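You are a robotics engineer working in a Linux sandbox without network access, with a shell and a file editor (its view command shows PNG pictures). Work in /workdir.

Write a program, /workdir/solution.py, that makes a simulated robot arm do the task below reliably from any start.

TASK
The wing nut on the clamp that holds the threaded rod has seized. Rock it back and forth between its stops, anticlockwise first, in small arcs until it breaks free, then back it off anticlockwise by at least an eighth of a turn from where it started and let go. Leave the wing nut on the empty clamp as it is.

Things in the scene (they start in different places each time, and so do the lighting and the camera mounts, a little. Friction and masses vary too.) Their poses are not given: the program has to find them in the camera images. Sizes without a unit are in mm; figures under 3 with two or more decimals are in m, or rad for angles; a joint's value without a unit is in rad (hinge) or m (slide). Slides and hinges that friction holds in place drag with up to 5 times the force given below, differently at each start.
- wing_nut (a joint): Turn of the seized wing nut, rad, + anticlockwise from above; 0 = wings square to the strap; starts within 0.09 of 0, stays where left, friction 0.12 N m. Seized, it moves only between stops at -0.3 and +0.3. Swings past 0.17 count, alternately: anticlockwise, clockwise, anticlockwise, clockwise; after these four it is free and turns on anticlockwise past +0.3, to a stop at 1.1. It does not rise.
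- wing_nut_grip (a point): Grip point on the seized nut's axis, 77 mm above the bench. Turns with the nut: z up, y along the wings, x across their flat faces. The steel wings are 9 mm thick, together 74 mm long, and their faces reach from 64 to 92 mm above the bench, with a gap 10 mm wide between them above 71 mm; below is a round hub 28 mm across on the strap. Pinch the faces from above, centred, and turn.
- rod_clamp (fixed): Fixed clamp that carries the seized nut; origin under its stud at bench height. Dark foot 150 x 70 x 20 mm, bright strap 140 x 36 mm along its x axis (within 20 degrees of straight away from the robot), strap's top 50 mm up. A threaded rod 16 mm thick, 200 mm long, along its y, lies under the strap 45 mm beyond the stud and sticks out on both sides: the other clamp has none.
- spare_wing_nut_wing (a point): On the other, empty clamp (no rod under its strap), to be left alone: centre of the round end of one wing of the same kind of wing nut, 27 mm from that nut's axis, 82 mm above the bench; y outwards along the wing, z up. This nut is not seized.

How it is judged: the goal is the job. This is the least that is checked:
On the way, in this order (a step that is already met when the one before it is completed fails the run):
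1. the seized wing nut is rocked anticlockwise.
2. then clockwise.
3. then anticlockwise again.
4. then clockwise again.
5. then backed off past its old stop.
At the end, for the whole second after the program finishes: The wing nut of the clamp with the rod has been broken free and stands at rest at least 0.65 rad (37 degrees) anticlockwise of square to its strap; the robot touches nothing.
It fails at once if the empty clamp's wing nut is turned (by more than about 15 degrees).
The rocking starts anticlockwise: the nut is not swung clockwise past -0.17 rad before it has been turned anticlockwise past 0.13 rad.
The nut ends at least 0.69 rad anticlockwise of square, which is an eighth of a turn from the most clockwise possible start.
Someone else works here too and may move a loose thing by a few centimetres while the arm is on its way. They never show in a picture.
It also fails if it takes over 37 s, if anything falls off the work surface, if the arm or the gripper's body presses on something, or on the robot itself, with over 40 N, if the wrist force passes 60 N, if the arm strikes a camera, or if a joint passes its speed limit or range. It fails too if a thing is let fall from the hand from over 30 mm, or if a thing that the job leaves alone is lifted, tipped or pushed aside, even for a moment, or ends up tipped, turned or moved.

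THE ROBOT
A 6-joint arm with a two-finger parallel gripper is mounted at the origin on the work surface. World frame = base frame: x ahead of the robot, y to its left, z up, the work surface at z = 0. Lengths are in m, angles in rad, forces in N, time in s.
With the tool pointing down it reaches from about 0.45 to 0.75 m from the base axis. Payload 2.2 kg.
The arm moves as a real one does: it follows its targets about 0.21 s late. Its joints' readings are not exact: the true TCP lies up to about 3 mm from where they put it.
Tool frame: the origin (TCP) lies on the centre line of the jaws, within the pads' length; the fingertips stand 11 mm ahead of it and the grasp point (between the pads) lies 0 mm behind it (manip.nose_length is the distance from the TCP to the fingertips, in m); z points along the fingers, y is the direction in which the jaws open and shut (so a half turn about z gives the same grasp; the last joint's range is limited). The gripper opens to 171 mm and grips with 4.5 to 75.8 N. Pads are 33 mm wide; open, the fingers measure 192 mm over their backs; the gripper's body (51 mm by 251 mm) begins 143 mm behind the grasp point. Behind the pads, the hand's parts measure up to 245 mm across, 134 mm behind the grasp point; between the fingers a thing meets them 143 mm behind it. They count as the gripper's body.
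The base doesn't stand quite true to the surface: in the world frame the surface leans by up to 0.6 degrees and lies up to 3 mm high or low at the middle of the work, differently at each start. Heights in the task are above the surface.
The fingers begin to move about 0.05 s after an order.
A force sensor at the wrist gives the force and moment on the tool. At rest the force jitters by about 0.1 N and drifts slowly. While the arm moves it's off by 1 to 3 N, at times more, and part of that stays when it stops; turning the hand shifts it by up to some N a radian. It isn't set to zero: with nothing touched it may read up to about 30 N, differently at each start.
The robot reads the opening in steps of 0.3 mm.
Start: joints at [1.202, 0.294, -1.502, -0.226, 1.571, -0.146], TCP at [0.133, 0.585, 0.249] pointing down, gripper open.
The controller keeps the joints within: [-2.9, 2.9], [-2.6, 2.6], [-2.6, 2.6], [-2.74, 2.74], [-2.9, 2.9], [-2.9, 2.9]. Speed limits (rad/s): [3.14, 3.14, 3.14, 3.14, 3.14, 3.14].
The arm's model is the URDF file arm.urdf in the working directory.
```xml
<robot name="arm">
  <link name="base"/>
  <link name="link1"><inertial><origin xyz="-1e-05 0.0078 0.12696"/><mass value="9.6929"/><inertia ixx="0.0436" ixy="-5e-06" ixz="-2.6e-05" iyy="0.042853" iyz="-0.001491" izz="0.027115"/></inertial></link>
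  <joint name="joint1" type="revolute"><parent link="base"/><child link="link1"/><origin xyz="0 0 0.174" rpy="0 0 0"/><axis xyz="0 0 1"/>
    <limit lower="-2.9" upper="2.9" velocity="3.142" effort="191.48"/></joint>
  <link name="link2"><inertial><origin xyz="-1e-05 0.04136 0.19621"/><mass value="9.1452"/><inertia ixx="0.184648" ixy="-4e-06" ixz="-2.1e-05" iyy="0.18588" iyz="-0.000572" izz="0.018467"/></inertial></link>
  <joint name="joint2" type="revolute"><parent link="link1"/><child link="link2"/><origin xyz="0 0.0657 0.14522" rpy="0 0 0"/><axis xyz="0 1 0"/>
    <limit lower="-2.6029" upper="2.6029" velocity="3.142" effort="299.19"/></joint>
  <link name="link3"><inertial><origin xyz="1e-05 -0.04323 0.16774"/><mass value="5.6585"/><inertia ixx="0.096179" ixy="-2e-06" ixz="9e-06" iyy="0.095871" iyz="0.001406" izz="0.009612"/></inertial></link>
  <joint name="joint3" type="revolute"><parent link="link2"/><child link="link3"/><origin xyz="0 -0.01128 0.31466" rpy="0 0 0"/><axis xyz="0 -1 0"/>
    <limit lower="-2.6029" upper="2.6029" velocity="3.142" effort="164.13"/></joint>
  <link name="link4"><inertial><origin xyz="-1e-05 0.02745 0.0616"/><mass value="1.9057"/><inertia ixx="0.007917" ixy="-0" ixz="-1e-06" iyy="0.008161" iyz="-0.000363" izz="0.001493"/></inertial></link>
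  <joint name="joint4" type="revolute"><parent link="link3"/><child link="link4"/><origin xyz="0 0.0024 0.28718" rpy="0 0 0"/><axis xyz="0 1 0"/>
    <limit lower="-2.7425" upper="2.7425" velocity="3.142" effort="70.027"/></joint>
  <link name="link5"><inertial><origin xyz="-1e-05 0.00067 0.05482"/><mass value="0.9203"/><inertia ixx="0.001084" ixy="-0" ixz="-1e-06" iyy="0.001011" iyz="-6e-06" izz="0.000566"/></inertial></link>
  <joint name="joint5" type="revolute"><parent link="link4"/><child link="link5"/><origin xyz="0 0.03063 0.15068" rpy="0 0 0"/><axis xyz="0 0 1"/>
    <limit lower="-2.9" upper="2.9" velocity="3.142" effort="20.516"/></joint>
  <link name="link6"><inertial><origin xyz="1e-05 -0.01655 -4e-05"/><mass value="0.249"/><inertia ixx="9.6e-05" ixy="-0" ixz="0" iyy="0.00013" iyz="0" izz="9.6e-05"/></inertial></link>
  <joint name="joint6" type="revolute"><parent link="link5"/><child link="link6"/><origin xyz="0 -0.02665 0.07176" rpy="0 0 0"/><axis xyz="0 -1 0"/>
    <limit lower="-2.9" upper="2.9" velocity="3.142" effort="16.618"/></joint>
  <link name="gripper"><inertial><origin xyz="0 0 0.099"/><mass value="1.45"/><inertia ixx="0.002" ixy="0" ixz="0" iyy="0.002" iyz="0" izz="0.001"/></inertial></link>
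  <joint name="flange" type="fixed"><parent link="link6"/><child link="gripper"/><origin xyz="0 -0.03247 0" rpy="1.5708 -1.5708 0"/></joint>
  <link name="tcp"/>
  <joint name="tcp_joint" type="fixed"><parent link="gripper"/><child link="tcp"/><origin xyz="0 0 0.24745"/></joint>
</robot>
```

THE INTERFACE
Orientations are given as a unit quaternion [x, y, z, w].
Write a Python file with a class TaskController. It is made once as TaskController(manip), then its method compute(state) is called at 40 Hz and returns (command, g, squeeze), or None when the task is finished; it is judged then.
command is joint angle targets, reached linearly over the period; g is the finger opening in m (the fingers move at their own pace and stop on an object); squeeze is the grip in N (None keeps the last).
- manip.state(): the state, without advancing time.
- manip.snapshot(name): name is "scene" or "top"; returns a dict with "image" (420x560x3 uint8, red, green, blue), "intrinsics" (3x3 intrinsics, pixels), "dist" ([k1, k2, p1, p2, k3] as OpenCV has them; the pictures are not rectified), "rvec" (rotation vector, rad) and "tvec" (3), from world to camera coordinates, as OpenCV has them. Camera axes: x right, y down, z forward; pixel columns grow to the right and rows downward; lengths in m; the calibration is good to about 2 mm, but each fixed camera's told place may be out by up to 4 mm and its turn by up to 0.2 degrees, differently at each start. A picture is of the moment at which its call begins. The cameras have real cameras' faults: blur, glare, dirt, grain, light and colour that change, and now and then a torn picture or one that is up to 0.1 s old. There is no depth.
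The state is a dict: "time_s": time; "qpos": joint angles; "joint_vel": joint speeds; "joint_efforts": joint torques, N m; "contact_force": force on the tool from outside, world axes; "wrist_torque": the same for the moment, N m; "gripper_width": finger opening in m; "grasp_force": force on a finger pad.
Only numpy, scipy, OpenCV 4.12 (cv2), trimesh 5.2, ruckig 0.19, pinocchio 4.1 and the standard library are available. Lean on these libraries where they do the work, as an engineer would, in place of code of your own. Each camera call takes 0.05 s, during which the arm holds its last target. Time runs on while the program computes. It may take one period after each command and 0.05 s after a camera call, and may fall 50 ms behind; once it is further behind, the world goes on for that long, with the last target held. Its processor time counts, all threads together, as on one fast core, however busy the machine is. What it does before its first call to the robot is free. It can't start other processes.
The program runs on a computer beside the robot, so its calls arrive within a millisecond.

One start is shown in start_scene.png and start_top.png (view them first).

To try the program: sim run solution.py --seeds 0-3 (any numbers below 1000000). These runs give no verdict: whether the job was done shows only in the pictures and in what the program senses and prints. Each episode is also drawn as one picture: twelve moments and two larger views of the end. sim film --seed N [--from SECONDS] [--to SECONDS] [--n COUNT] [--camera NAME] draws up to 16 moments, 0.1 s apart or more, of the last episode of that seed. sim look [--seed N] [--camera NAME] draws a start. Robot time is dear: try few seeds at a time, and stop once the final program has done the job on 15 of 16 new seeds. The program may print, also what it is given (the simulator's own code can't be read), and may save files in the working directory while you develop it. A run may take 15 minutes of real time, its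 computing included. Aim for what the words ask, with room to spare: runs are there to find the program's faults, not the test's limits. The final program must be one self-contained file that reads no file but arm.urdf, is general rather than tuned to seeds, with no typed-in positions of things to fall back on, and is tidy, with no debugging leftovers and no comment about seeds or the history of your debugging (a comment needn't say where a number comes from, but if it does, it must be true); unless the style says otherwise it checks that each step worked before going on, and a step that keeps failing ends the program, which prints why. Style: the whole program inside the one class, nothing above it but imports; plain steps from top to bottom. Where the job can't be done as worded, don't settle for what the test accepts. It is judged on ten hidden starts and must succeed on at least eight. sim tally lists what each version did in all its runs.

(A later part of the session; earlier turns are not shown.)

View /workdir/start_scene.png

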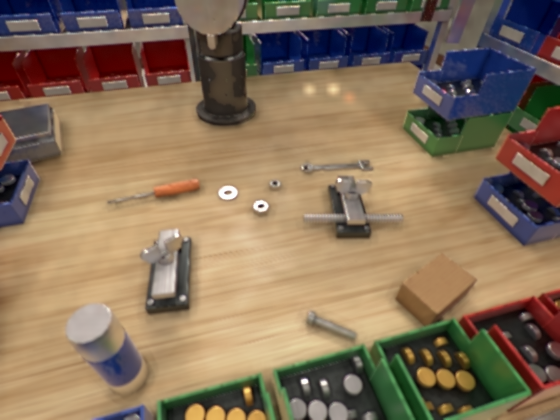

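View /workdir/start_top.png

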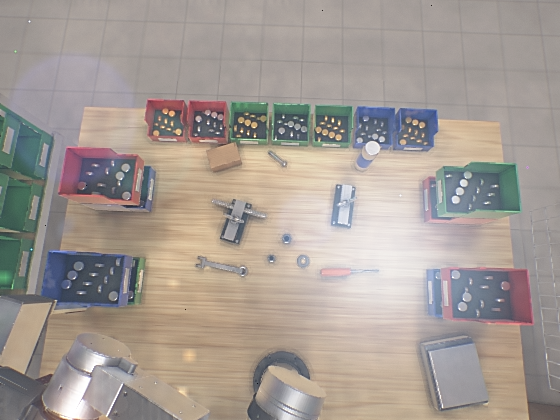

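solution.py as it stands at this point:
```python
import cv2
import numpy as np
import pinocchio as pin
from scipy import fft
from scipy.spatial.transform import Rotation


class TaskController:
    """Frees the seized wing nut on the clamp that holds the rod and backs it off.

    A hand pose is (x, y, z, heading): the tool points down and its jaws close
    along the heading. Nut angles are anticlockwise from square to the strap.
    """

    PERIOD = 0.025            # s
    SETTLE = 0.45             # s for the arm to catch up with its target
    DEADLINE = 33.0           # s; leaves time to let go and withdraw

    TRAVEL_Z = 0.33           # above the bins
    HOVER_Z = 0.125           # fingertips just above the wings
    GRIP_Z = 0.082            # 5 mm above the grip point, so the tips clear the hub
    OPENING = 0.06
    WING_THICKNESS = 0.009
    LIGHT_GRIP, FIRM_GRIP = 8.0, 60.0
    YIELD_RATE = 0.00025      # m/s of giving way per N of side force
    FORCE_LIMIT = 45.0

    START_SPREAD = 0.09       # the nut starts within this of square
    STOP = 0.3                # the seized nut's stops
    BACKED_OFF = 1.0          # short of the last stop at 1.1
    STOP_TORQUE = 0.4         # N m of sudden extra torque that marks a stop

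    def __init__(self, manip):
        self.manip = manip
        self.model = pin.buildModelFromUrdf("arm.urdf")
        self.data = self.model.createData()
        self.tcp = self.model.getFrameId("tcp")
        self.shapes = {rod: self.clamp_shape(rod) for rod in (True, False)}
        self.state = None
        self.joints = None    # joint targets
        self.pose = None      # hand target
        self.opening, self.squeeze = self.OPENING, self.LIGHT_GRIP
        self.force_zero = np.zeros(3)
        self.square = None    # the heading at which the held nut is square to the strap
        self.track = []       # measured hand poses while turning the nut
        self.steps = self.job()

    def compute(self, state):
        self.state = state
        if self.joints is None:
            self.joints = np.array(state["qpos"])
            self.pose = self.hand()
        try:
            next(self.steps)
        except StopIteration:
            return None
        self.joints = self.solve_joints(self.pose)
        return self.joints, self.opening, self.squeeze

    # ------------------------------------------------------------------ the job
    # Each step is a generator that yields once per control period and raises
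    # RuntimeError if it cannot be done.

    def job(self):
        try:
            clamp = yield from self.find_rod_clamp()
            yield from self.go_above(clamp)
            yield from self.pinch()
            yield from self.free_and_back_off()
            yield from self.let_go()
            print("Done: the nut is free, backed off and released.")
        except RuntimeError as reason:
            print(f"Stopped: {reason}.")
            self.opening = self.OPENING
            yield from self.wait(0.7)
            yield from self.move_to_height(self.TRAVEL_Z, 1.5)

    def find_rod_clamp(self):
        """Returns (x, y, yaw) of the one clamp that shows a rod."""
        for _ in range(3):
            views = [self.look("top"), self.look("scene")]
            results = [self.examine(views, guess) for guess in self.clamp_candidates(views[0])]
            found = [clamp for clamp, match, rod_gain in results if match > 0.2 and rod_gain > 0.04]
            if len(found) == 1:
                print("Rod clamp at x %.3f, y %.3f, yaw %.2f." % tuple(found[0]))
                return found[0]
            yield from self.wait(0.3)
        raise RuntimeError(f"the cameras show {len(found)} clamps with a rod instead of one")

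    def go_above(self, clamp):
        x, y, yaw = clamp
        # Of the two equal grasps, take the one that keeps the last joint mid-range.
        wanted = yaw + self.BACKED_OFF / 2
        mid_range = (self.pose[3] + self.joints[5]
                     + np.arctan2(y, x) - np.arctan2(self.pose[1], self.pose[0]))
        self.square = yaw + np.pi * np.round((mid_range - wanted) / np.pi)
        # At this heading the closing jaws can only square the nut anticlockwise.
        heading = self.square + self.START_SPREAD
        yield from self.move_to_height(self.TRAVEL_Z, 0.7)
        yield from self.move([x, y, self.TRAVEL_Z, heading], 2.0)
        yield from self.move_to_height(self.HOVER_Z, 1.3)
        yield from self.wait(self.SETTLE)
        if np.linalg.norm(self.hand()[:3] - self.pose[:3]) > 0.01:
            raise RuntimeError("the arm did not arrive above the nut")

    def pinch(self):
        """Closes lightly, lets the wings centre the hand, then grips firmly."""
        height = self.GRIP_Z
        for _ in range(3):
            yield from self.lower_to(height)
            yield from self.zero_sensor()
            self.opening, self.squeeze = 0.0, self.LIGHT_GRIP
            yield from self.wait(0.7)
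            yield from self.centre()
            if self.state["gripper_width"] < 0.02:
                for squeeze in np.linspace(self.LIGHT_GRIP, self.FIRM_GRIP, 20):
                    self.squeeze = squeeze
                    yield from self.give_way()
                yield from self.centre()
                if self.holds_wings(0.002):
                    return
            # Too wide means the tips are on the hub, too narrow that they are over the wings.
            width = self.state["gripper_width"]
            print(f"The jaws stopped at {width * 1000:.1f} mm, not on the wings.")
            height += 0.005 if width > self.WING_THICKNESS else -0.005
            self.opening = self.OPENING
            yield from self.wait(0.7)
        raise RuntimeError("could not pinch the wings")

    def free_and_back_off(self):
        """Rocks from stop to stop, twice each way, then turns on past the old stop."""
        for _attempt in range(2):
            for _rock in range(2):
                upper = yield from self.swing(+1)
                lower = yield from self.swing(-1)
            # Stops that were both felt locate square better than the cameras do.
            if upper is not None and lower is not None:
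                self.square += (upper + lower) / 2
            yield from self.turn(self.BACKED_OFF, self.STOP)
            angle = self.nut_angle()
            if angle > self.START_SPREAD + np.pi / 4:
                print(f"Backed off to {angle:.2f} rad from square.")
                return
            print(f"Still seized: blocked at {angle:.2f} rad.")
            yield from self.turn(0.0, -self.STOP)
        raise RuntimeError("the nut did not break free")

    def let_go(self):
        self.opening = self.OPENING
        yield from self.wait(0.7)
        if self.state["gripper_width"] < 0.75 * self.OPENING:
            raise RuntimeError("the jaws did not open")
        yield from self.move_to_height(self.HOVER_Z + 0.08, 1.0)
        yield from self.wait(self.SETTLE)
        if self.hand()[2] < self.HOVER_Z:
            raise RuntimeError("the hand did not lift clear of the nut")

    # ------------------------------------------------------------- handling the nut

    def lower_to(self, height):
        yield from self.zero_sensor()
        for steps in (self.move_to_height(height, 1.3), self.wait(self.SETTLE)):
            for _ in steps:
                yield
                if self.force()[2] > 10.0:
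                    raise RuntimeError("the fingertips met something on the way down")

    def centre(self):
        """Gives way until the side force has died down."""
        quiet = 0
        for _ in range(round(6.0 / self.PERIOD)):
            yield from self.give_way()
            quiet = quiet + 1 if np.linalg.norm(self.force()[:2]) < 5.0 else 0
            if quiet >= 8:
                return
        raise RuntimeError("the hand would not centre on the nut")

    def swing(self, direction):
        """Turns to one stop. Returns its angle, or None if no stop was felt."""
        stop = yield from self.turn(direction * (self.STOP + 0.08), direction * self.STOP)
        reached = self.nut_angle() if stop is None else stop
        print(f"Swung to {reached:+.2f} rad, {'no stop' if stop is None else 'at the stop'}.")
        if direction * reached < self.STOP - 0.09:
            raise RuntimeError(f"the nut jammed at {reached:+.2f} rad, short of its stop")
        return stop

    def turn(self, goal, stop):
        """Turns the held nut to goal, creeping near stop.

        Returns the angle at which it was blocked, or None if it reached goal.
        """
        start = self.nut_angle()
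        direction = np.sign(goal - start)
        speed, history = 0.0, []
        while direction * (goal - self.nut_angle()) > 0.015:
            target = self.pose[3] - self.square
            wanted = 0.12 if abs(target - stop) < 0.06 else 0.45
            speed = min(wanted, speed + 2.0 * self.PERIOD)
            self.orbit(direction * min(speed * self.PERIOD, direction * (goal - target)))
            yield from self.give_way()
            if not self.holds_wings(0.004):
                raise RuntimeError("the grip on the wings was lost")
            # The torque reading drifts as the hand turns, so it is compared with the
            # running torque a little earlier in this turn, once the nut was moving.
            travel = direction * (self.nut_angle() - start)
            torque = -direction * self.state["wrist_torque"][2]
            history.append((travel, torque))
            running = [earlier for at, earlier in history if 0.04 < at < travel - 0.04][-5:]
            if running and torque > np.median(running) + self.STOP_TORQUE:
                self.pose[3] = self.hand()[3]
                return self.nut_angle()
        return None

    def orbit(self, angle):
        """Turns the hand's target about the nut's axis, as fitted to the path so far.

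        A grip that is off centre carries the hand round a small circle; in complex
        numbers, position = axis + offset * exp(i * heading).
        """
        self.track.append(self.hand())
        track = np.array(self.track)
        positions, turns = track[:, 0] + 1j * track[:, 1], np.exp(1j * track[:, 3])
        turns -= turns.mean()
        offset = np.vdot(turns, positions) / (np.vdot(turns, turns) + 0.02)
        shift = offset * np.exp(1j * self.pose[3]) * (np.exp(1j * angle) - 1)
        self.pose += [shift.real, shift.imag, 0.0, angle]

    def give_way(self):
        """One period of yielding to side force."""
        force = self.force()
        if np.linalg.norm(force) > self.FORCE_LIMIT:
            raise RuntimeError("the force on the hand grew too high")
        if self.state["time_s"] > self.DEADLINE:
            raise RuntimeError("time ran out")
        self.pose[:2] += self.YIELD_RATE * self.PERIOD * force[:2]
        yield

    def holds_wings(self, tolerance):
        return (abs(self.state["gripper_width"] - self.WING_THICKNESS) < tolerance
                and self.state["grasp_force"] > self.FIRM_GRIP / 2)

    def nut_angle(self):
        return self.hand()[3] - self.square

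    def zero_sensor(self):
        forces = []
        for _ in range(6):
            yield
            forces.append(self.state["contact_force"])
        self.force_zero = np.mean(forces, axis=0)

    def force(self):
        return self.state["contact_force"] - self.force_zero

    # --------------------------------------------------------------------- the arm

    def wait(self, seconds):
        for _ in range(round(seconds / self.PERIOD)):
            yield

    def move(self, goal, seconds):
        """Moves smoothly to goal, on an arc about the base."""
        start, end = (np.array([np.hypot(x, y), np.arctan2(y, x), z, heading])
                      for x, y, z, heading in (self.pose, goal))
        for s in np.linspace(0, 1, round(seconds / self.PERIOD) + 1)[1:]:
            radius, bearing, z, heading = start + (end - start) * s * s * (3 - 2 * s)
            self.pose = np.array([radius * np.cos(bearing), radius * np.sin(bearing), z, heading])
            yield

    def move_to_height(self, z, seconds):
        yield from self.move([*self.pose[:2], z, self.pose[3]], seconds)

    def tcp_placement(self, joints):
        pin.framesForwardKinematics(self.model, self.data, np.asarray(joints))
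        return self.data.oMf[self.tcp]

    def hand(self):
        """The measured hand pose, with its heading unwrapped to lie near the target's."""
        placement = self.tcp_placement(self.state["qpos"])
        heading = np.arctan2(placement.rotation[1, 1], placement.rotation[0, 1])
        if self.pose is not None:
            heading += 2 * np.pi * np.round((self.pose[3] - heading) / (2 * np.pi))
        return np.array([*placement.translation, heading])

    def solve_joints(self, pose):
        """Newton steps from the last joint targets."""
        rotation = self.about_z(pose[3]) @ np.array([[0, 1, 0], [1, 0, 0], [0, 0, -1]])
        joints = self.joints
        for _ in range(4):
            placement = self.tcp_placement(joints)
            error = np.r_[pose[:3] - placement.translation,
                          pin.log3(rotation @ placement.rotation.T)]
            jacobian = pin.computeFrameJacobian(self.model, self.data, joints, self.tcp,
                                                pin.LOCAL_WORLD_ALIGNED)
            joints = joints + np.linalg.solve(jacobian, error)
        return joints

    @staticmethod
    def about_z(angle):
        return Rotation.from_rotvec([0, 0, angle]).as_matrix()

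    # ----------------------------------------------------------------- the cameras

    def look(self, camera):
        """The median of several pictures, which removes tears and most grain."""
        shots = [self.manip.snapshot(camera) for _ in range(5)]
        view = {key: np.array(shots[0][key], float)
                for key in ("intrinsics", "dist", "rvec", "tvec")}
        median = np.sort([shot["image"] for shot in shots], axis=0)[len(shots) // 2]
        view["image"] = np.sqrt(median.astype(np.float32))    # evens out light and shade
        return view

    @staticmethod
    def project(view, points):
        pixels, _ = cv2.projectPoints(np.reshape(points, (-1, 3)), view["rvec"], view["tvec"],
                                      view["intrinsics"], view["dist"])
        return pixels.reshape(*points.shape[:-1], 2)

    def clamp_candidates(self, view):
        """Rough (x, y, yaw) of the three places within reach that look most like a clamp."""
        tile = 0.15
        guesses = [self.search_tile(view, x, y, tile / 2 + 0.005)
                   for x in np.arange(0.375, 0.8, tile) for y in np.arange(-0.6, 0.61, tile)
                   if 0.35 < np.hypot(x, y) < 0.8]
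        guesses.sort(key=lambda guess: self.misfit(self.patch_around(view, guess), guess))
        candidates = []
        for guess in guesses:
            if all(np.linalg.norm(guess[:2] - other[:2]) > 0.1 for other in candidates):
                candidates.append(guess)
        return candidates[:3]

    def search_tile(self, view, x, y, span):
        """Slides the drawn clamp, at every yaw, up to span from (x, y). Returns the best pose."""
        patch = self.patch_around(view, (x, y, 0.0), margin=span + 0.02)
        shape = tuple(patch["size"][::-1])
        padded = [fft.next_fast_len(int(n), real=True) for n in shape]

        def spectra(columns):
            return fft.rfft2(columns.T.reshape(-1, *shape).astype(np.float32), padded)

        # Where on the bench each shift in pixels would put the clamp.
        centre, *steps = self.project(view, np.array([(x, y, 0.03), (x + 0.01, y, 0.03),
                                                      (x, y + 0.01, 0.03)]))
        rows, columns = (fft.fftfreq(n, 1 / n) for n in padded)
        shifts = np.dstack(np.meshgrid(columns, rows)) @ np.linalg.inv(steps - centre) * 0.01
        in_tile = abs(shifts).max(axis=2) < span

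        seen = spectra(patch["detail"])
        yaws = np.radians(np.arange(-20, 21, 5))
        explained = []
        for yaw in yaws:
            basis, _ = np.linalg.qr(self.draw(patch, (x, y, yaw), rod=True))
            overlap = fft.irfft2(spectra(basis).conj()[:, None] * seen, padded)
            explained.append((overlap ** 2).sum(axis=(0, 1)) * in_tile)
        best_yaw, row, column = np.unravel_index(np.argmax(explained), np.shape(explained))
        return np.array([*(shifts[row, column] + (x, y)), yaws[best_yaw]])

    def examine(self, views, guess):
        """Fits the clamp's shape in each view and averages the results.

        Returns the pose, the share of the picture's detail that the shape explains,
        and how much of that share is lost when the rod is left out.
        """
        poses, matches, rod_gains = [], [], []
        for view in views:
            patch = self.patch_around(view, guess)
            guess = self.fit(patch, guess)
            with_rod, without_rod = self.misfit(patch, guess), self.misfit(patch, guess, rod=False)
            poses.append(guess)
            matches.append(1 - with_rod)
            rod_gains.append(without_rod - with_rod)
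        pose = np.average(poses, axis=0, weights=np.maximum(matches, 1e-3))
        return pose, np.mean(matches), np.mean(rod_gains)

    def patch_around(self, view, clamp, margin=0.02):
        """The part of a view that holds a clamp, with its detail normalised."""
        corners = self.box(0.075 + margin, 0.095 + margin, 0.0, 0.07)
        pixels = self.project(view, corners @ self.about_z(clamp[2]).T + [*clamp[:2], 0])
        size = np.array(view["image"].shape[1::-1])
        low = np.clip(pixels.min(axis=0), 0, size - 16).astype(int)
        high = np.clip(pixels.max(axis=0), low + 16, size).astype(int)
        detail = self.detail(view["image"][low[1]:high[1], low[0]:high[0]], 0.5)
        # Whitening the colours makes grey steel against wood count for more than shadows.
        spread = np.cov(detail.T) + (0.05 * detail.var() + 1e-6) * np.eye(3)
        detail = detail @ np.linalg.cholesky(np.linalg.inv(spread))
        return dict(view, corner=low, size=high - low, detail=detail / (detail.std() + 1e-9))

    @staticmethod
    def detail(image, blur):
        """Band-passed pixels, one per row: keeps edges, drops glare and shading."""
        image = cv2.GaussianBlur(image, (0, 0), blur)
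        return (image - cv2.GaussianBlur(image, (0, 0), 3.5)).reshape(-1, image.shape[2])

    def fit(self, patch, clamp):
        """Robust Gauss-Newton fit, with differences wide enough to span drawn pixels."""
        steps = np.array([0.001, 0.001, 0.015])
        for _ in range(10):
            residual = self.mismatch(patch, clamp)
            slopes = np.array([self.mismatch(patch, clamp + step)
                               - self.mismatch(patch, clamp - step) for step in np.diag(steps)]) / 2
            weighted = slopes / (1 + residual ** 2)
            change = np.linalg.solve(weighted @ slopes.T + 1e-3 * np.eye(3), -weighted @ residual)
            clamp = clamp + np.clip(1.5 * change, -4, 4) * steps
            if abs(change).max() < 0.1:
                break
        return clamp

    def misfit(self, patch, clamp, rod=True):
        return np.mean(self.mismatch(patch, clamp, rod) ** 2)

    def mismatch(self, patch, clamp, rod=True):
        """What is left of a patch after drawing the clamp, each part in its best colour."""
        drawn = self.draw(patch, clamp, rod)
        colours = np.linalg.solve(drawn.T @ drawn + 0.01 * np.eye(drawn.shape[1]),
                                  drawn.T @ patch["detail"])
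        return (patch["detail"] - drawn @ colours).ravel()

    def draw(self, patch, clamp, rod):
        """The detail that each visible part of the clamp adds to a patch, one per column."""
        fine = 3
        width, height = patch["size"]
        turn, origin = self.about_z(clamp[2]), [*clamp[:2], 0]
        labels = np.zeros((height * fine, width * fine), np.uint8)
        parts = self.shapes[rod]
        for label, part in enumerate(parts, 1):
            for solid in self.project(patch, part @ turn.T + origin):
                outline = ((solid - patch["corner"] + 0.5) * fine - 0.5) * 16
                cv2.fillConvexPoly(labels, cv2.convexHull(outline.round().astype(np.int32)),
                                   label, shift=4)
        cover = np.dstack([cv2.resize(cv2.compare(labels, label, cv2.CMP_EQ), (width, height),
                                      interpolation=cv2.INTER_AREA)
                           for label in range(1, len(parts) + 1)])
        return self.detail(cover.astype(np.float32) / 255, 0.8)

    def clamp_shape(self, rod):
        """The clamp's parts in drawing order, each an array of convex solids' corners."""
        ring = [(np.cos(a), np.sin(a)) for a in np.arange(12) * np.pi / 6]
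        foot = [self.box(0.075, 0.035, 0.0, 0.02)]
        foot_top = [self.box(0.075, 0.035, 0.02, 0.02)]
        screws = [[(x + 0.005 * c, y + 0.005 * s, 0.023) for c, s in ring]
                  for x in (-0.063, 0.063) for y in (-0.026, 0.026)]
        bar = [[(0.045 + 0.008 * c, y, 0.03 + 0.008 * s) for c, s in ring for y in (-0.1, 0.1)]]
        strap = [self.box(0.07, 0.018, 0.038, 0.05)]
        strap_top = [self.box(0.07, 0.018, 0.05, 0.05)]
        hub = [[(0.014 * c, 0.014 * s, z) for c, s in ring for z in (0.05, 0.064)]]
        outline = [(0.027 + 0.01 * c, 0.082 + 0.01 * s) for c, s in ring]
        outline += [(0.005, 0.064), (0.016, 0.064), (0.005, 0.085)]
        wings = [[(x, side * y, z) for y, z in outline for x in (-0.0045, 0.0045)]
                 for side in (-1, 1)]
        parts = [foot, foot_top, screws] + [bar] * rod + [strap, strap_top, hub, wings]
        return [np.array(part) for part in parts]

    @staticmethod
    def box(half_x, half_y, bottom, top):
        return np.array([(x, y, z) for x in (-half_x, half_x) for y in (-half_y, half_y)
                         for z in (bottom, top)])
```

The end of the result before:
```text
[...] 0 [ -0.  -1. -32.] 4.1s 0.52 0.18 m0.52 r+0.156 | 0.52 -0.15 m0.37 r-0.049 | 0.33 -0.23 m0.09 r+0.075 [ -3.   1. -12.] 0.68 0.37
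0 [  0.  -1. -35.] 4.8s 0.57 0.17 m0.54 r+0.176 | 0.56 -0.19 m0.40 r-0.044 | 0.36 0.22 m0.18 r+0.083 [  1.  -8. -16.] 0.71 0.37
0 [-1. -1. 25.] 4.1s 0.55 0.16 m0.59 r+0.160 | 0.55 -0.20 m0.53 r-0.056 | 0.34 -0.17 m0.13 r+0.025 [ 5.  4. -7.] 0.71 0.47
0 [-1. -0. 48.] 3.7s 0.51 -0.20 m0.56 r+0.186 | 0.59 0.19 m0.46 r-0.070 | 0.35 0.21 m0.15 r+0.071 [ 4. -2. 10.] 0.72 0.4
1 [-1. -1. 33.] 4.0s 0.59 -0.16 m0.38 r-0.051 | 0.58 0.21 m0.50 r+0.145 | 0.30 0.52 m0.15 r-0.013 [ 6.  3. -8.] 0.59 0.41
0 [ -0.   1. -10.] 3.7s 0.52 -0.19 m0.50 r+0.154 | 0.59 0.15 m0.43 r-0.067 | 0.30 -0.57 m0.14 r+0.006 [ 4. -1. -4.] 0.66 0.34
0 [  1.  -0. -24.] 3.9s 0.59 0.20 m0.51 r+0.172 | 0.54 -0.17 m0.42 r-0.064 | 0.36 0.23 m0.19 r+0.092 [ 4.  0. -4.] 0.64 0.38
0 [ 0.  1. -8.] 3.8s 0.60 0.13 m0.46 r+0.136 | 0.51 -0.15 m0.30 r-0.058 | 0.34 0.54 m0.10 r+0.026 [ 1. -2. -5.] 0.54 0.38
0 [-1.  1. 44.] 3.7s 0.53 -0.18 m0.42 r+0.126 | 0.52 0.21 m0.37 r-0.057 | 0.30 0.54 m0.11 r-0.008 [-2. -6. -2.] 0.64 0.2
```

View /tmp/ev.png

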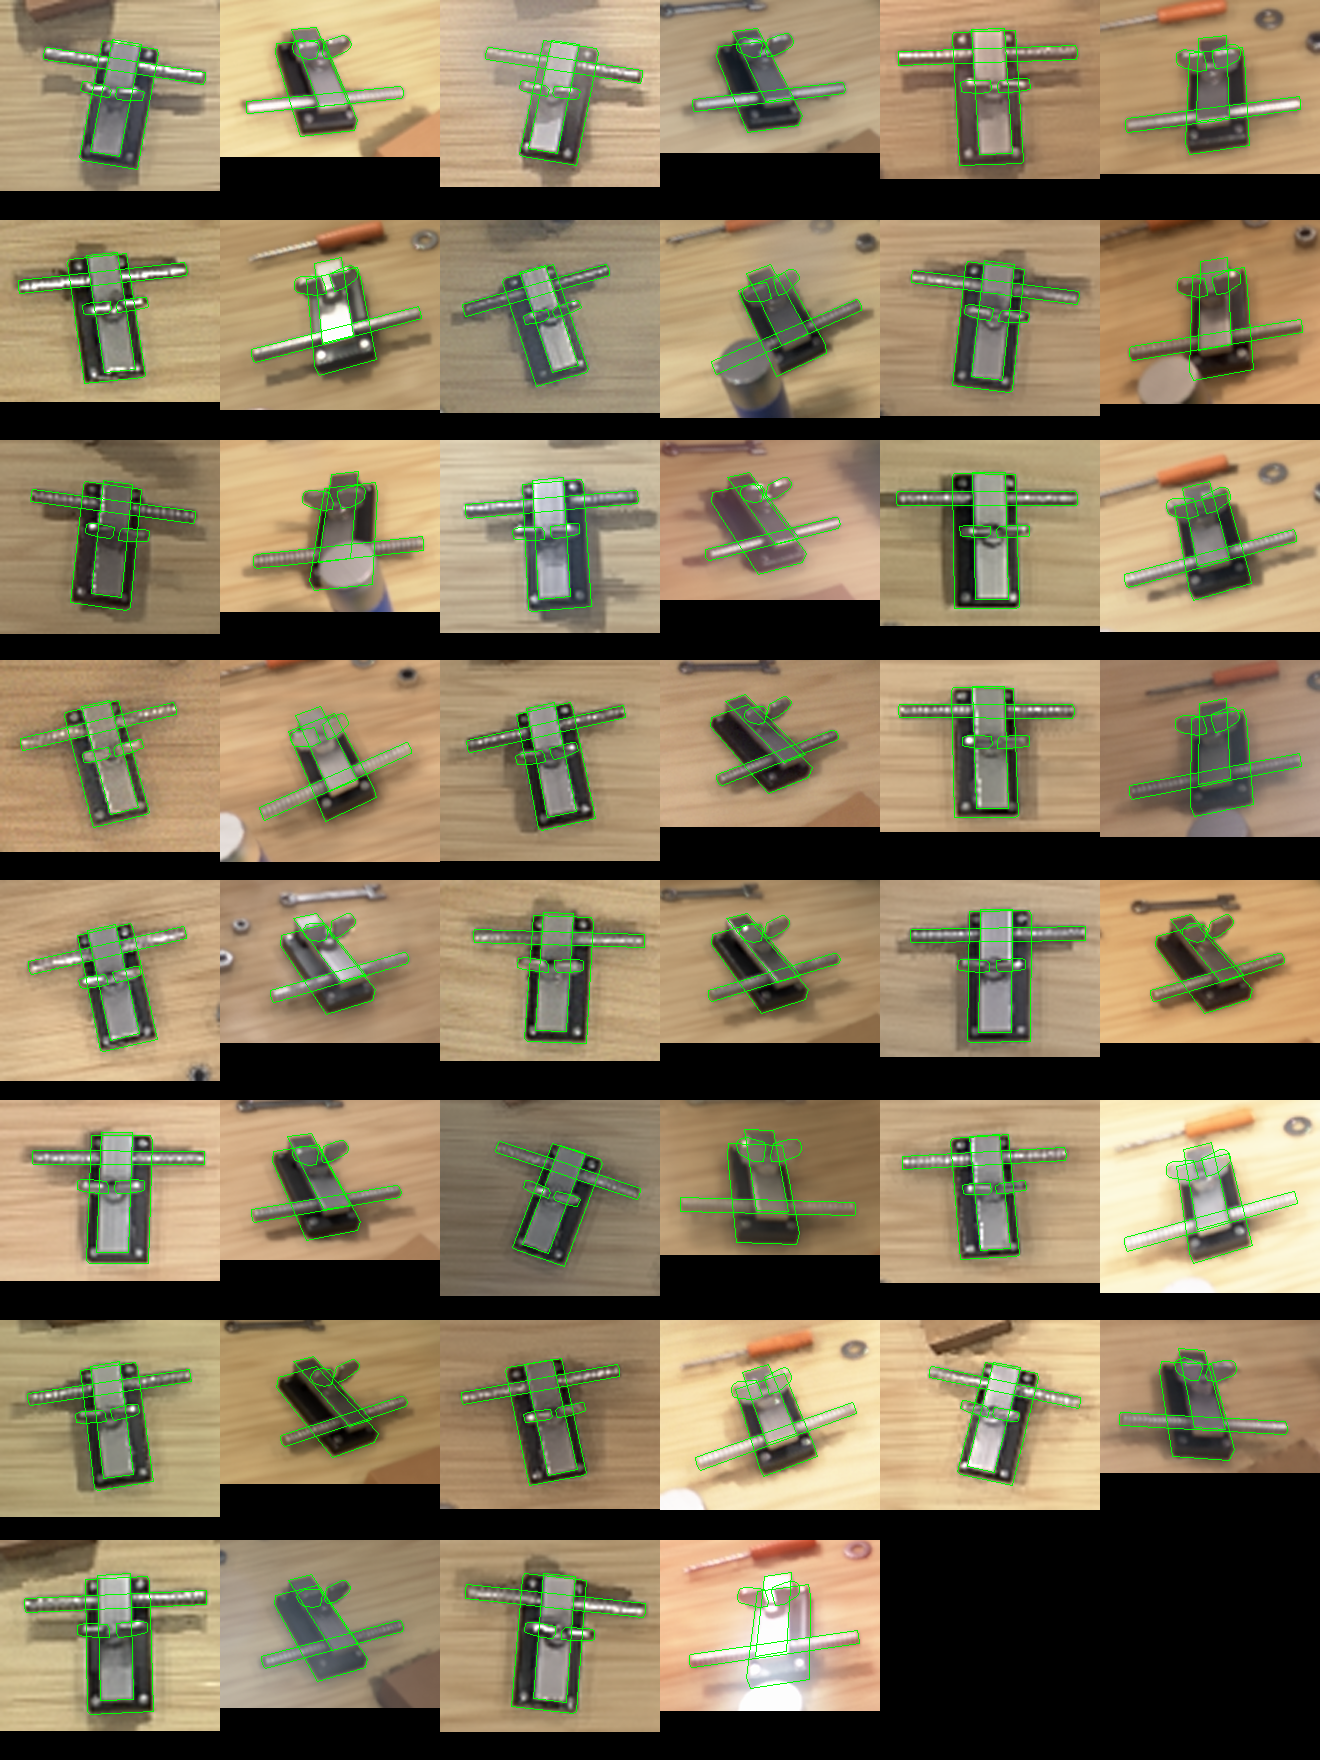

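```bash
cd /workdir; python3 - <<'E'
s=open('solution.py').read()
def rep(a,b):
    global s
    assert s.count(a)==1,a
    s=s.replace(a,b)
rep("matches.append(1 - with_rod)","matches.append(1 - without_rod)")
rep("""        Returns the pose, the share of the picture's detail that the shape explains,
        and how much of that share is lost when the rod is left out.""","""        Returns the pose, the share of the picture's detail that the bare clamp explains,
        and the share that the rod adds to it.""")
rep("""            found = [clamp for clamp, match, rod_gain in results if match > 0.2 and rod_gain > 0.04]
""","""            found = [clamp for clamp, match, rod_gain in results
                     if match > 0.18 and rod_gain > 0.03]
""")
open('solution.py','w').write(s)
E
cat > dev/sum.sh <<'E'
grep -v drawn $1 | tr -d '\n' | sed 's/seed /\nseed /g; s/peaks ([^)]*)//g; s/Swung to//g; s/ rad, at the stop\././g; s/  */ /g; s/ of it while the program computed//g'; echo
E
sim run solution.py --seeds 400-407 > /tmp/o1.txt; sh dev/sum.sh /tmp/o1.txt
```

```text

seed 400: ran (26.23 s, 2.21 s) : {'wrist_N': 16.26, 'joint_speed': 0.4} printed: Rod clamp at x 0.536, y -0.205, yaw -0.08. +0.30. -0.30. +0.30. -0.30. Backed off to 0.99 rad from square. Done: the nut is free, backed off and released.
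seed 401: ran (26.15 s, 2.05 s) : {'wrist_N': 14.08, 'joint_speed': 0.36} printed: Rod clamp at x 0.569, y 0.164, yaw 0.21. +0.31. -0.30. +0.32. -0.30. Backed off to 0.99 rad from square. Done: the nut is free, backed off and released.
seed 402: ran (27.59 s, 2.24 s) : {'wrist_N': 21.09, 'joint_speed': 0.4} printed: Rod clamp at x 0.582, y -0.217, yaw -0.11. +0.31. -0.31. +0.32. -0.31. Backed off to 0.99 rad from square. Done: the nut is free, backed off and released.
seed 403: ran (27.61 s, 2.46 s) : {'wrist_N': 22.01, 'joint_speed': 0.4} printed: Rod clamp at x 0.560, y -0.194, yaw 0.23. +0.31. -0.30. +0.32. -0.30. Backed off to 0.99 rad from square. Done: the nut is free, backed off and released.
seed 404: ran (25.47 s, 1.87 s) : {'wrist_N': 10.19, 'joint_speed': 0.41} printed: Rod clamp at x 0.530, y 0.170, yaw 0.03. +0.31. -0.31. +0.31. -0.30. Backed off to 0.99 rad from square. Done: the nut is free, backed off and released.
seed 405: ran (28.01 s, 2.01 s) : {'wrist_N': 22.95, 'joint_speed': 0.39} printed: Rod clamp at x 0.558, y -0.180, yaw 0.23. +0.31. -0.31. +0.32. -0.31. Backed off to 0.99 rad from square. Done: the nut is free, backed off and released.
seed 406: ran (26.48 s, 2.11 s) : {'wrist_N': 20.62, 'joint_speed': 0.41} printed: Rod clamp at x 0.506, y 0.137, yaw -0.00. +0.31. -0.31. +0.31. -0.31. Backed off to 0.99 rad from square. Done: the nut is free, backed off and released.
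seed 407: ran (26.63 s, 2.26 s) : {'wrist_N': 26.33, 'joint_speed': 0.41} printed: Rod clamp at x 0.518, y 0.152, yaw -0.01. +0.31. -0.31. +0.32. -0.31. Backed off to 0.99 rad from square. Done: the nut is free, backed off and released.8 run
```

```bash
cd /workdir; sim run solution.py --seeds 408-415 > /tmp/o2.txt; sh dev/sum.sh /tmp/o2.txt; sim tally | tail -2
python3 - <<'E'
import cv2,glob,numpy as np
ims=[]
for s in range(400,416):
    f=cv2.imread(sorted(glob.glob(f'pics/film_*_{s}.png'))[-1])
    a=cv2.resize(f[75:180,45:245],(400,210),interpolation=cv2.INTER_CUBIC); im=np.vstack([a,f[675:,600:][150:360,90:490]])
    cv2.putText(im,f'{s} start/end',(5,20),0,.6,(0,255,255),2); ims.append(im)
cv2.imwrite('/tmp/end.png',np.vstack([np.hstack(ims[i:i+4]) for i in range(0,16,4)]))
E
sed -n '205,$p' solution.py; awk 'length>100' solution.py
```

View /tmp/end.png

```text

seed 408: ran (26.15 s, 2.1 s) : {'wrist_N': 13.35, 'joint_speed': 0.47} printed: Rod clamp at x 0.559, y 0.148, yaw -0.29. +0.31. -0.31. +0.31. -0.31. Backed off to 0.99 rad from square. Done: the nut is free, backed off and released.
seed 409: ran (26.64 s, 2.07 s) : {'wrist_N': 20.59, 'joint_speed': 0.36} printed: Rod clamp at x 0.529, y 0.160, yaw 0.22. +0.31. -0.31. +0.32. -0.31. Backed off to 0.99 rad from square. Done: the nut is free, backed off and released.
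seed 410: ran (25.57 s, 1.97 s) : {'wrist_N': 17.58, 'joint_speed': 0.44} printed: Rod clamp at x 0.545, y 0.214, yaw -0.03. +0.31. -0.31. +0.31. -0.31. Backed off to 0.99 rad from square. Done: the nut is free, backed off and released.
seed 411: ran (27.74 s, 2.02 s) : {'wrist_N': 21.86, 'joint_speed': 0.39} printed: Rod clamp at x 0.586, y -0.180, yaw 0.15. +0.31. -0.30. +0.32. -0.31. Backed off to 0.99 rad from square. Done: the nut is free, backed off and released.
seed 412: ran (26.52 s, 2.27 s) : {'wrist_N': 20.02, 'joint_speed': 0.47} printed: Rod clamp at x 0.567, y 0.176, yaw -0.24. +0.31. -0.31. +0.31. -0.31. Backed off to 0.99 rad from square. Done: the nut is free, backed off and released.
seed 413: ran (26.47 s, 1.75 s) : {'wrist_N': 34.46, 'joint_speed': 0.48} printed: Rod clamp at x 0.509, y 0.173, yaw -0.26. +0.32. -0.31. +0.32. -0.31. Backed off to 0.99 rad from square. Done: the nut is free, backed off and released.
seed 414: ran (26.44 s, 2.09 s) : {'wrist_N': 30.79, 'joint_speed': 0.42} printed: Rod clamp at x 0.547, y 0.178, yaw 0.00. +0.31. -0.31. +0.31. -0.30. Backed off to 0.99 rad from square. Done: the nut is free, backed off and released.
seed 415: ran (26.42 s, 2.02 s) : {'wrist_N': 22.58, 'joint_speed': 0.42} printed: Rod clamp at x 0.579, y 0.194, yaw 0.03. +0.31. -0.31. +0.32. -0.31. Backed off to 0.99 rad from square. Done: the nut is free, backed off and released.8 run
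version 10, dev/grab.py: 23 runs, on seeds 204-205,213,300-319; peak wrist force 0 N, highest fall 0 mm, largest shift of a thing to be left alone 0 mm
version 11, solution.py as it stands: 16 runs, on seeds 400-415; peak wrist force 34 N, highest fall 0 mm, largest shift of a thing to be left alone 0 mm
            # running torque a little earlier in this turn, once the nut was moving.
            travel = direction * (self.nut_angle() - start)
            torque = -direction * self.state["wrist_torque"][2]
            history.append((travel, torque))
            running = [earlier for at, earlier in history if 0.04 < at < travel - 0.04][-5:]
            if running and torque > np.median(running) + self.STOP_TORQUE:
                self.pose[3] = self.hand()[3]
                return self.nut_angle()
        return None

    def orbit(self, angle):
        """Turns the hand's target about the nut's axis, as fitted to the path so far.

        A grip that is off centre carries the hand round a small circle; in complex
        numbers, position = axis + offset * exp(i * heading).
        """
        self.track.append(self.hand())
        track = np.array(self.track)
        positions, turns = track[:, 0] + 1j * track[:, 1], np.exp(1j * track[:, 3])
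        turns -= turns.mean()
        offset = np.vdot(turns, positions) / (np.vdot(turns, turns) + 0.02)
        shift = offset * np.exp(1j * self.pose[3]) * (np.exp(1j * angle) - 1)
        self.pose += [shift.real, shift.imag, 0.0, angle]

    def give_way(self):
        """One period of yielding to side force."""
        force = self.force()
        if np.linalg.norm(force) > self.FORCE_LIMIT:
            raise RuntimeError("the force on the hand grew too high")
        if self.state["time_s"] > self.DEADLINE:
            raise RuntimeError("time ran out")
        self.pose[:2] += self.YIELD_RATE * self.PERIOD * force[:2]
        yield

    def holds_wings(self, tolerance):
        return (abs(self.state["gripper_width"] - self.WING_THICKNESS) < tolerance
                and self.state["grasp_force"] > self.FIRM_GRIP / 2)

    def nut_angle(self):
        return self.hand()[3] - self.square

    def zero_sensor(self):
        forces = []
        for _ in range(6):
            yield
            forces.append(self.state["contact_force"])
        self.force_zero = np.mean(forces, axis=0)

    def force(self):
        return self.state["contact_force"] - self.force_zero

    # --------------------------------------------------------------------- the arm

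    def wait(self, seconds):
        for _ in range(round(seconds / self.PERIOD)):
            yield

    def move(self, goal, seconds):
        """Moves smoothly to goal, on an arc about the base."""
        start, end = (np.array([np.hypot(x, y), np.arctan2(y, x), z, heading])
                      for x, y, z, heading in (self.pose, goal))
        for s in np.linspace(0, 1, round(seconds / self.PERIOD) + 1)[1:]:
            radius, bearing, z, heading = start + (end - start) * s * s * (3 - 2 * s)
            self.pose = np.array([radius * np.cos(bearing), radius * np.sin(bearing), z, heading])
            yield

    def move_to_height(self, z, seconds):
        yield from self.move([*self.pose[:2], z, self.pose[3]], seconds)

    def tcp_placement(self, joints):
        pin.framesForwardKinematics(self.model, self.data, np.asarray(joints))
        return self.data.oMf[self.tcp]

    def hand(self):
        """The measured hand pose, with its heading unwrapped to lie near the target's."""
        placement = self.tcp_placement(self.state["qpos"])
        heading = np.arctan2(placement.rotation[1, 1], placement.rotation[0, 1])
        if self.pose is not None:
            heading += 2 * np.pi * np.round((self.pose[3] - heading) / (2 * np.pi))
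        return np.array([*placement.translation, heading])

    def solve_joints(self, pose):
        """Newton steps from the last joint targets."""
        rotation = self.about_z(pose[3]) @ np.array([[0, 1, 0], [1, 0, 0], [0, 0, -1]])
        joints = self.joints
        for _ in range(4):
            placement = self.tcp_placement(joints)
            error = np.r_[pose[:3] - placement.translation,
                          pin.log3(rotation @ placement.rotation.T)]
            jacobian = pin.computeFrameJacobian(self.model, self.data, joints, self.tcp,
                                                pin.LOCAL_WORLD_ALIGNED)
            joints = joints + np.linalg.solve(jacobian, error)
        return joints

    @staticmethod
    def about_z(angle):
        return Rotation.from_rotvec([0, 0, angle]).as_matrix()

    # ----------------------------------------------------------------- the cameras

    def look(self, camera):
        """The median of several pictures, which removes tears and most grain."""
        shots = [self.manip.snapshot(camera) for _ in range(5)]
        view = {key: np.array(shots[0][key], float)
                for key in ("intrinsics", "dist", "rvec", "tvec")}
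        median = np.sort([shot["image"] for shot in shots], axis=0)[len(shots) // 2]
        view["image"] = np.sqrt(median.astype(np.float32))    # evens out light and shade
        return view

    @staticmethod
    def project(view, points):
        pixels, _ = cv2.projectPoints(np.reshape(points, (-1, 3)), view["rvec"], view["tvec"],
                                      view["intrinsics"], view["dist"])
        return pixels.reshape(*points.shape[:-1], 2)

    def clamp_candidates(self, view):
        """Rough (x, y, yaw) of the three places within reach that look most like a clamp."""
        tile = 0.15
        guesses = [self.search_tile(view, x, y, tile / 2 + 0.005)
                   for x in np.arange(0.375, 0.8, tile) for y in np.arange(-0.6, 0.61, tile)
                   if 0.35 < np.hypot(x, y) < 0.8]
        guesses.sort(key=lambda guess: self.misfit(self.patch_around(view, guess), guess))
        candidates = []
        for guess in guesses:
            if all(np.linalg.norm(guess[:2] - other[:2]) > 0.1 for other in candidates):
                candidates.append(guess)
        return candidates[:3]

    def search_tile(self, view, x, y, span):
        """Slides the drawn clamp, at every yaw, up to span from (x, y). Returns the best pose."""
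        patch = self.patch_around(view, (x, y, 0.0), margin=span + 0.02)
        shape = tuple(patch["size"][::-1])
        padded = [fft.next_fast_len(int(n), real=True) for n in shape]

        def spectra(columns):
            return fft.rfft2(columns.T.reshape(-1, *shape).astype(np.float32), padded)

        # Where on the bench each shift in pixels would put the clamp.
        centre, *steps = self.project(view, np.array([(x, y, 0.03), (x + 0.01, y, 0.03),
                                                      (x, y + 0.01, 0.03)]))
        rows, columns = (fft.fftfreq(n, 1 / n) for n in padded)
        shifts = np.dstack(np.meshgrid(columns, rows)) @ np.linalg.inv(steps - centre) * 0.01
        in_tile = abs(shifts).max(axis=2) < span

        seen = spectra(patch["detail"])
        yaws = np.radians(np.arange(-20, 21, 5))
        explained = []
        for yaw in yaws:
            basis, _ = np.linalg.qr(self.draw(patch, (x, y, yaw), rod=True))
            overlap = fft.irfft2(spectra(basis).conj()[:, None] * seen, padded)
            explained.append((overlap ** 2).sum(axis=(0, 1)) * in_tile)
        best_yaw, row, column = np.unravel_index(np.argmax(explained), np.shape(explained))
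        return np.array([*(shifts[row, column] + (x, y)), yaws[best_yaw]])

    def examine(self, views, guess):
        """Fits the clamp's shape in each view and averages the results.

        Returns the pose, the share of the picture's detail that the bare clamp explains,
        and the share that the rod adds to it.
        """
        poses, matches, rod_gains = [], [], []
        for view in views:
            patch = self.patch_around(view, guess)
            guess = self.fit(patch, guess)
            with_rod, without_rod = self.misfit(patch, guess), self.misfit(patch, guess, rod=False)
            poses.append(guess)
            matches.append(1 - without_rod)
            rod_gains.append(without_rod - with_rod)
        pose = np.average(poses, axis=0, weights=np.maximum(matches, 1e-3))
        return pose, np.mean(matches), np.mean(rod_gains)

    def patch_around(self, view, clamp, margin=0.02):
        """The part of a view that holds a clamp, with its detail normalised."""
        corners = self.box(0.075 + margin, 0.095 + margin, 0.0, 0.07)
        pixels = self.project(view, corners @ self.about_z(clamp[2]).T + [*clamp[:2], 0])
        size = np.array(view["image"].shape[1::-1])
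        low = np.clip(pixels.min(axis=0), 0, size - 16).astype(int)
        high = np.clip(pixels.max(axis=0), low + 16, size).astype(int)
        detail = self.detail(view["image"][low[1]:high[1], low[0]:high[0]], 0.5)
        # Whitening the colours makes grey steel against wood count for more than shadows.
        spread = np.cov(detail.T) + (0.05 * detail.var() + 1e-6) * np.eye(3)
        detail = detail @ np.linalg.cholesky(np.linalg.inv(spread))
        return dict(view, corner=low, size=high - low, detail=detail / (detail.std() + 1e-9))

    @staticmethod
    def detail(image, blur):
        """Band-passed pixels, one per row: keeps edges, drops glare and shading."""
        image = cv2.GaussianBlur(image, (0, 0), blur)
        return (image - cv2.GaussianBlur(image, (0, 0), 3.5)).reshape(-1, image.shape[2])

    def fit(self, patch, clamp):
        """Robust Gauss-Newton fit, with differences wide enough to span drawn pixels."""
        steps = np.array([0.001, 0.001, 0.015])
        for _ in range(10):
            residual = self.mismatch(patch, clamp)
            slopes = np.array([self.mismatch(patch, clamp + step)
                               - self.mismatch(patch, clamp - step) for step in np.diag(steps)]) / 2
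            weighted = slopes / (1 + residual ** 2)
            change = np.linalg.solve(weighted @ slopes.T + 1e-3 * np.eye(3), -weighted @ residual)
            clamp = clamp + np.clip(1.5 * change, -4, 4) * steps
            if abs(change).max() < 0.1:
                break
        return clamp

    def misfit(self, patch, clamp, rod=True):
        return np.mean(self.mismatch(patch, clamp, rod) ** 2)

    def mismatch(self, patch, clamp, rod=True):
        """What is left of a patch after drawing the clamp, each part in its best colour."""
        drawn = self.draw(patch, clamp, rod)
        colours = np.linalg.solve(drawn.T @ drawn + 0.01 * np.eye(drawn.shape[1]),
                                  drawn.T @ patch["detail"])
        return (patch["detail"] - drawn @ colours).ravel()

    def draw(self, patch, clamp, rod):
        """The detail that each visible part of the clamp adds to a patch, one per column."""
        fine = 3
        width, height = patch["size"]
        turn, origin = self.about_z(clamp[2]), [*clamp[:2], 0]
        labels = np.zeros((height * fine, width * fine), np.uint8)
        parts = self.shapes[rod]
        for label, part in enumerate(parts, 1):
            for solid in self.project(patch, part @ turn.T + origin):
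                outline = ((solid - patch["corner"] + 0.5) * fine - 0.5) * 16
                cv2.fillConvexPoly(labels, cv2.convexHull(outline.round().astype(np.int32)),
                                   label, shift=4)
        cover = np.dstack([cv2.resize(cv2.compare(labels, label, cv2.CMP_EQ), (width, height),
                                      interpolation=cv2.INTER_AREA)
                           for label in range(1, len(parts) + 1)])
        return self.detail(cover.astype(np.float32) / 255, 0.8)

    def clamp_shape(self, rod):
        """The clamp's parts in drawing order, each an array of convex solids' corners."""
        ring = [(np.cos(a), np.sin(a)) for a in np.arange(12) * np.pi / 6]
        foot = [self.box(0.075, 0.035, 0.0, 0.02)]
        foot_top = [self.box(0.075, 0.035, 0.02, 0.02)]
        screws = [[(x + 0.005 * c, y + 0.005 * s, 0.023) for c, s in ring]
                  for x in (-0.063, 0.063) for y in (-0.026, 0.026)]
        bar = [[(0.045 + 0.008 * c, y, 0.03 + 0.008 * s) for c, s in ring for y in (-0.1, 0.1)]]
        strap = [self.box(0.07, 0.018, 0.038, 0.05)]
        strap_top = [self.box(0.07, 0.018, 0.05, 0.05)]
        hub = [[(0.014 * c, 0.014 * s, z) for c, s in ring for z in (0.05, 0.064)]]
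        outline = [(0.027 + 0.01 * c, 0.082 + 0.01 * s) for c, s in ring]
        outline += [(0.005, 0.064), (0.016, 0.064), (0.005, 0.085)]
        wings = [[(x, side * y, z) for y, z in outline for x in (-0.0045, 0.0045)]
                 for side in (-1, 1)]
        parts = [foot, foot_top, screws] + [bar] * rod + [strap, strap_top, hub, wings]
        return [np.array(part) for part in parts]

    @staticmethod
    def box(half_x, half_y, bottom, top):
        return np.array([(x, y, z) for x in (-half_x, half_x) for y in (-half_y, half_y)
                         for z in (bottom, top)])
```

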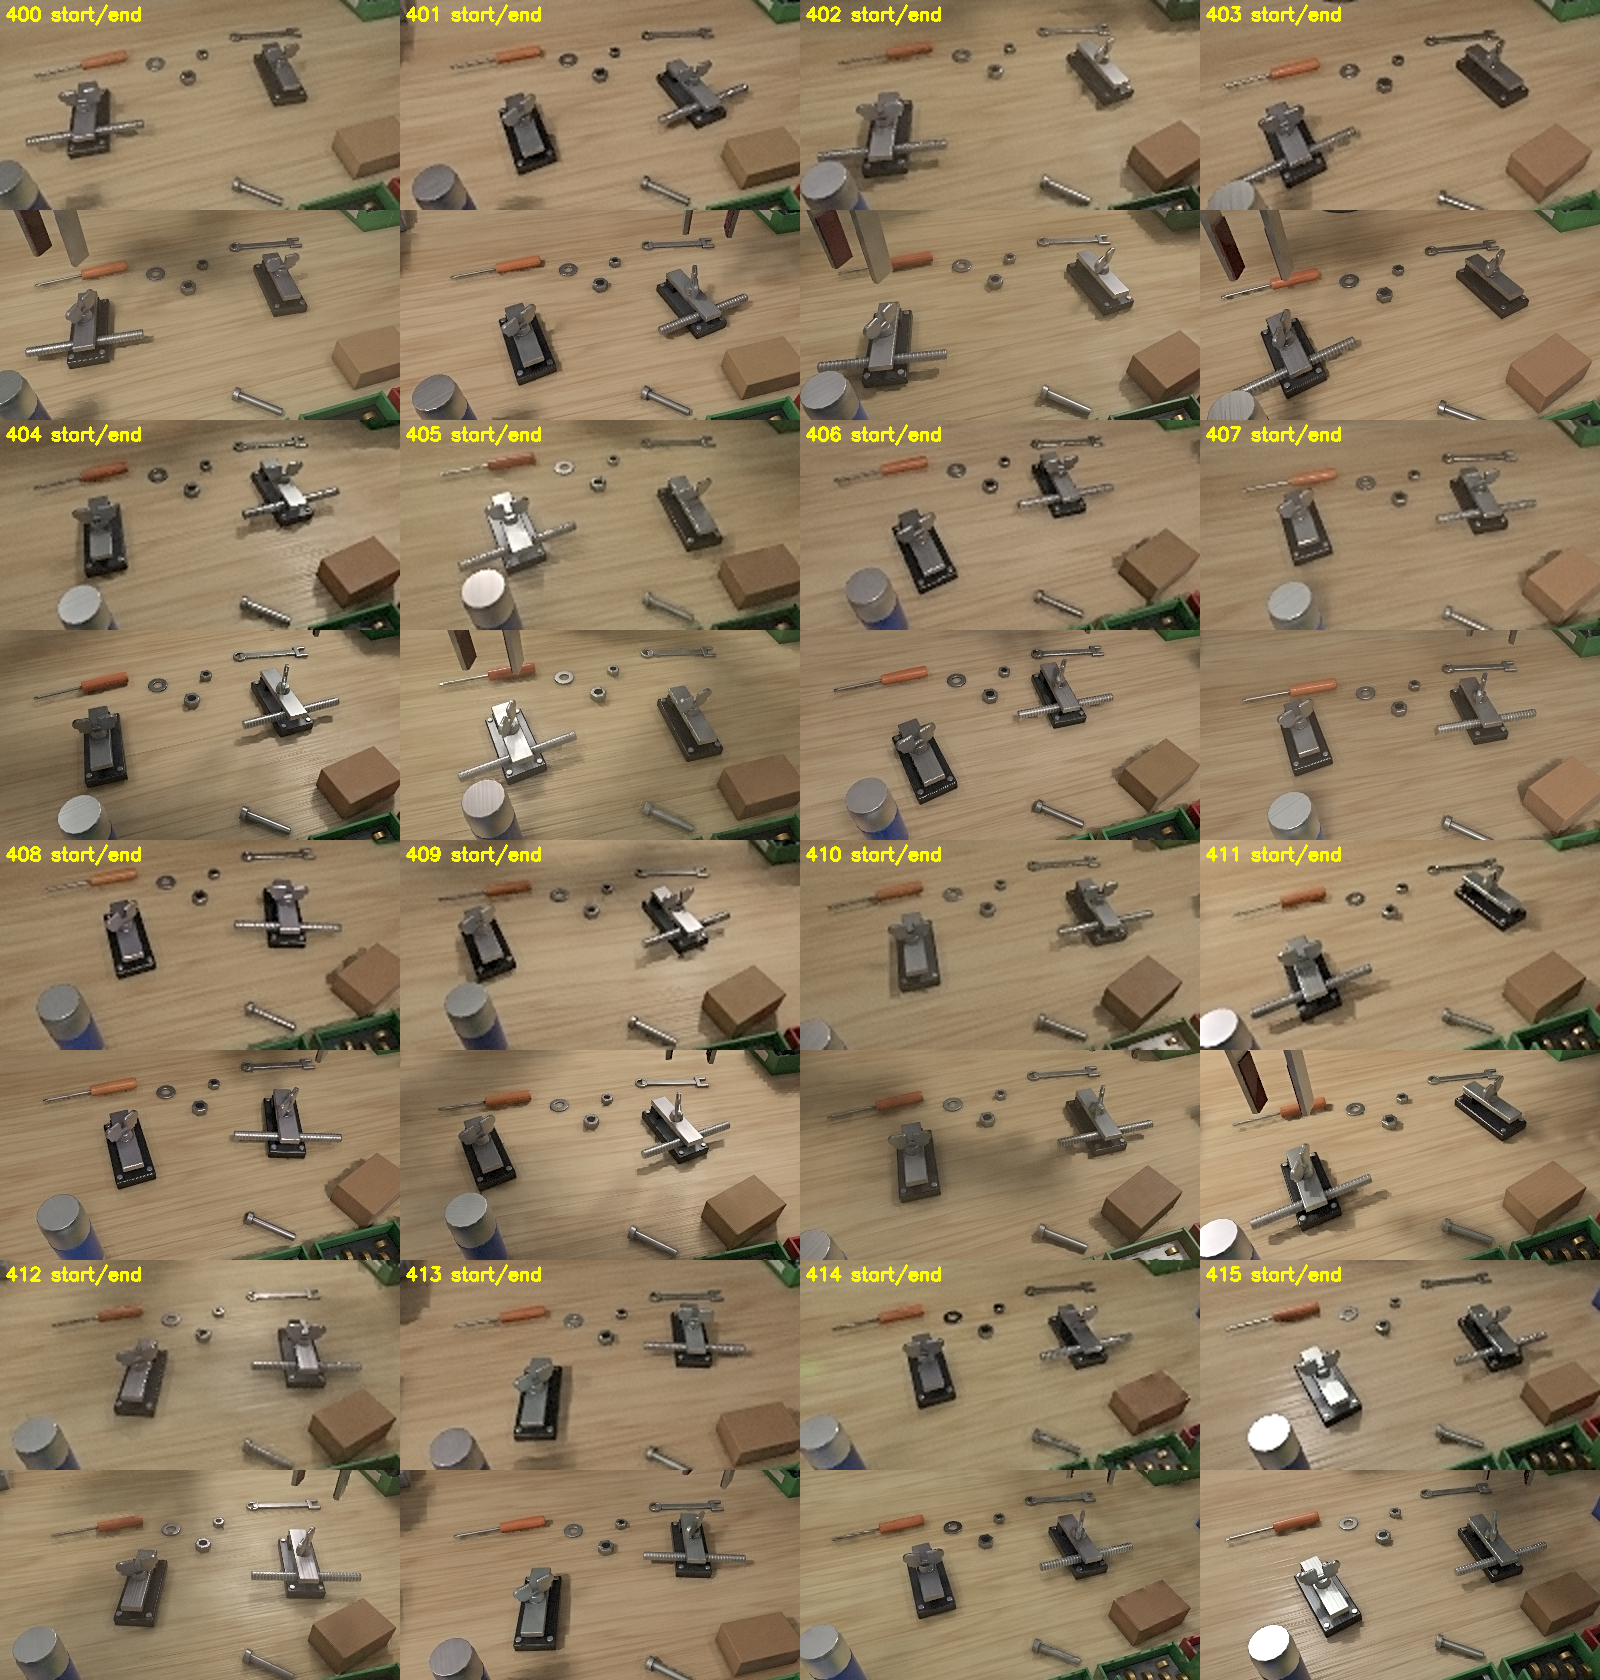

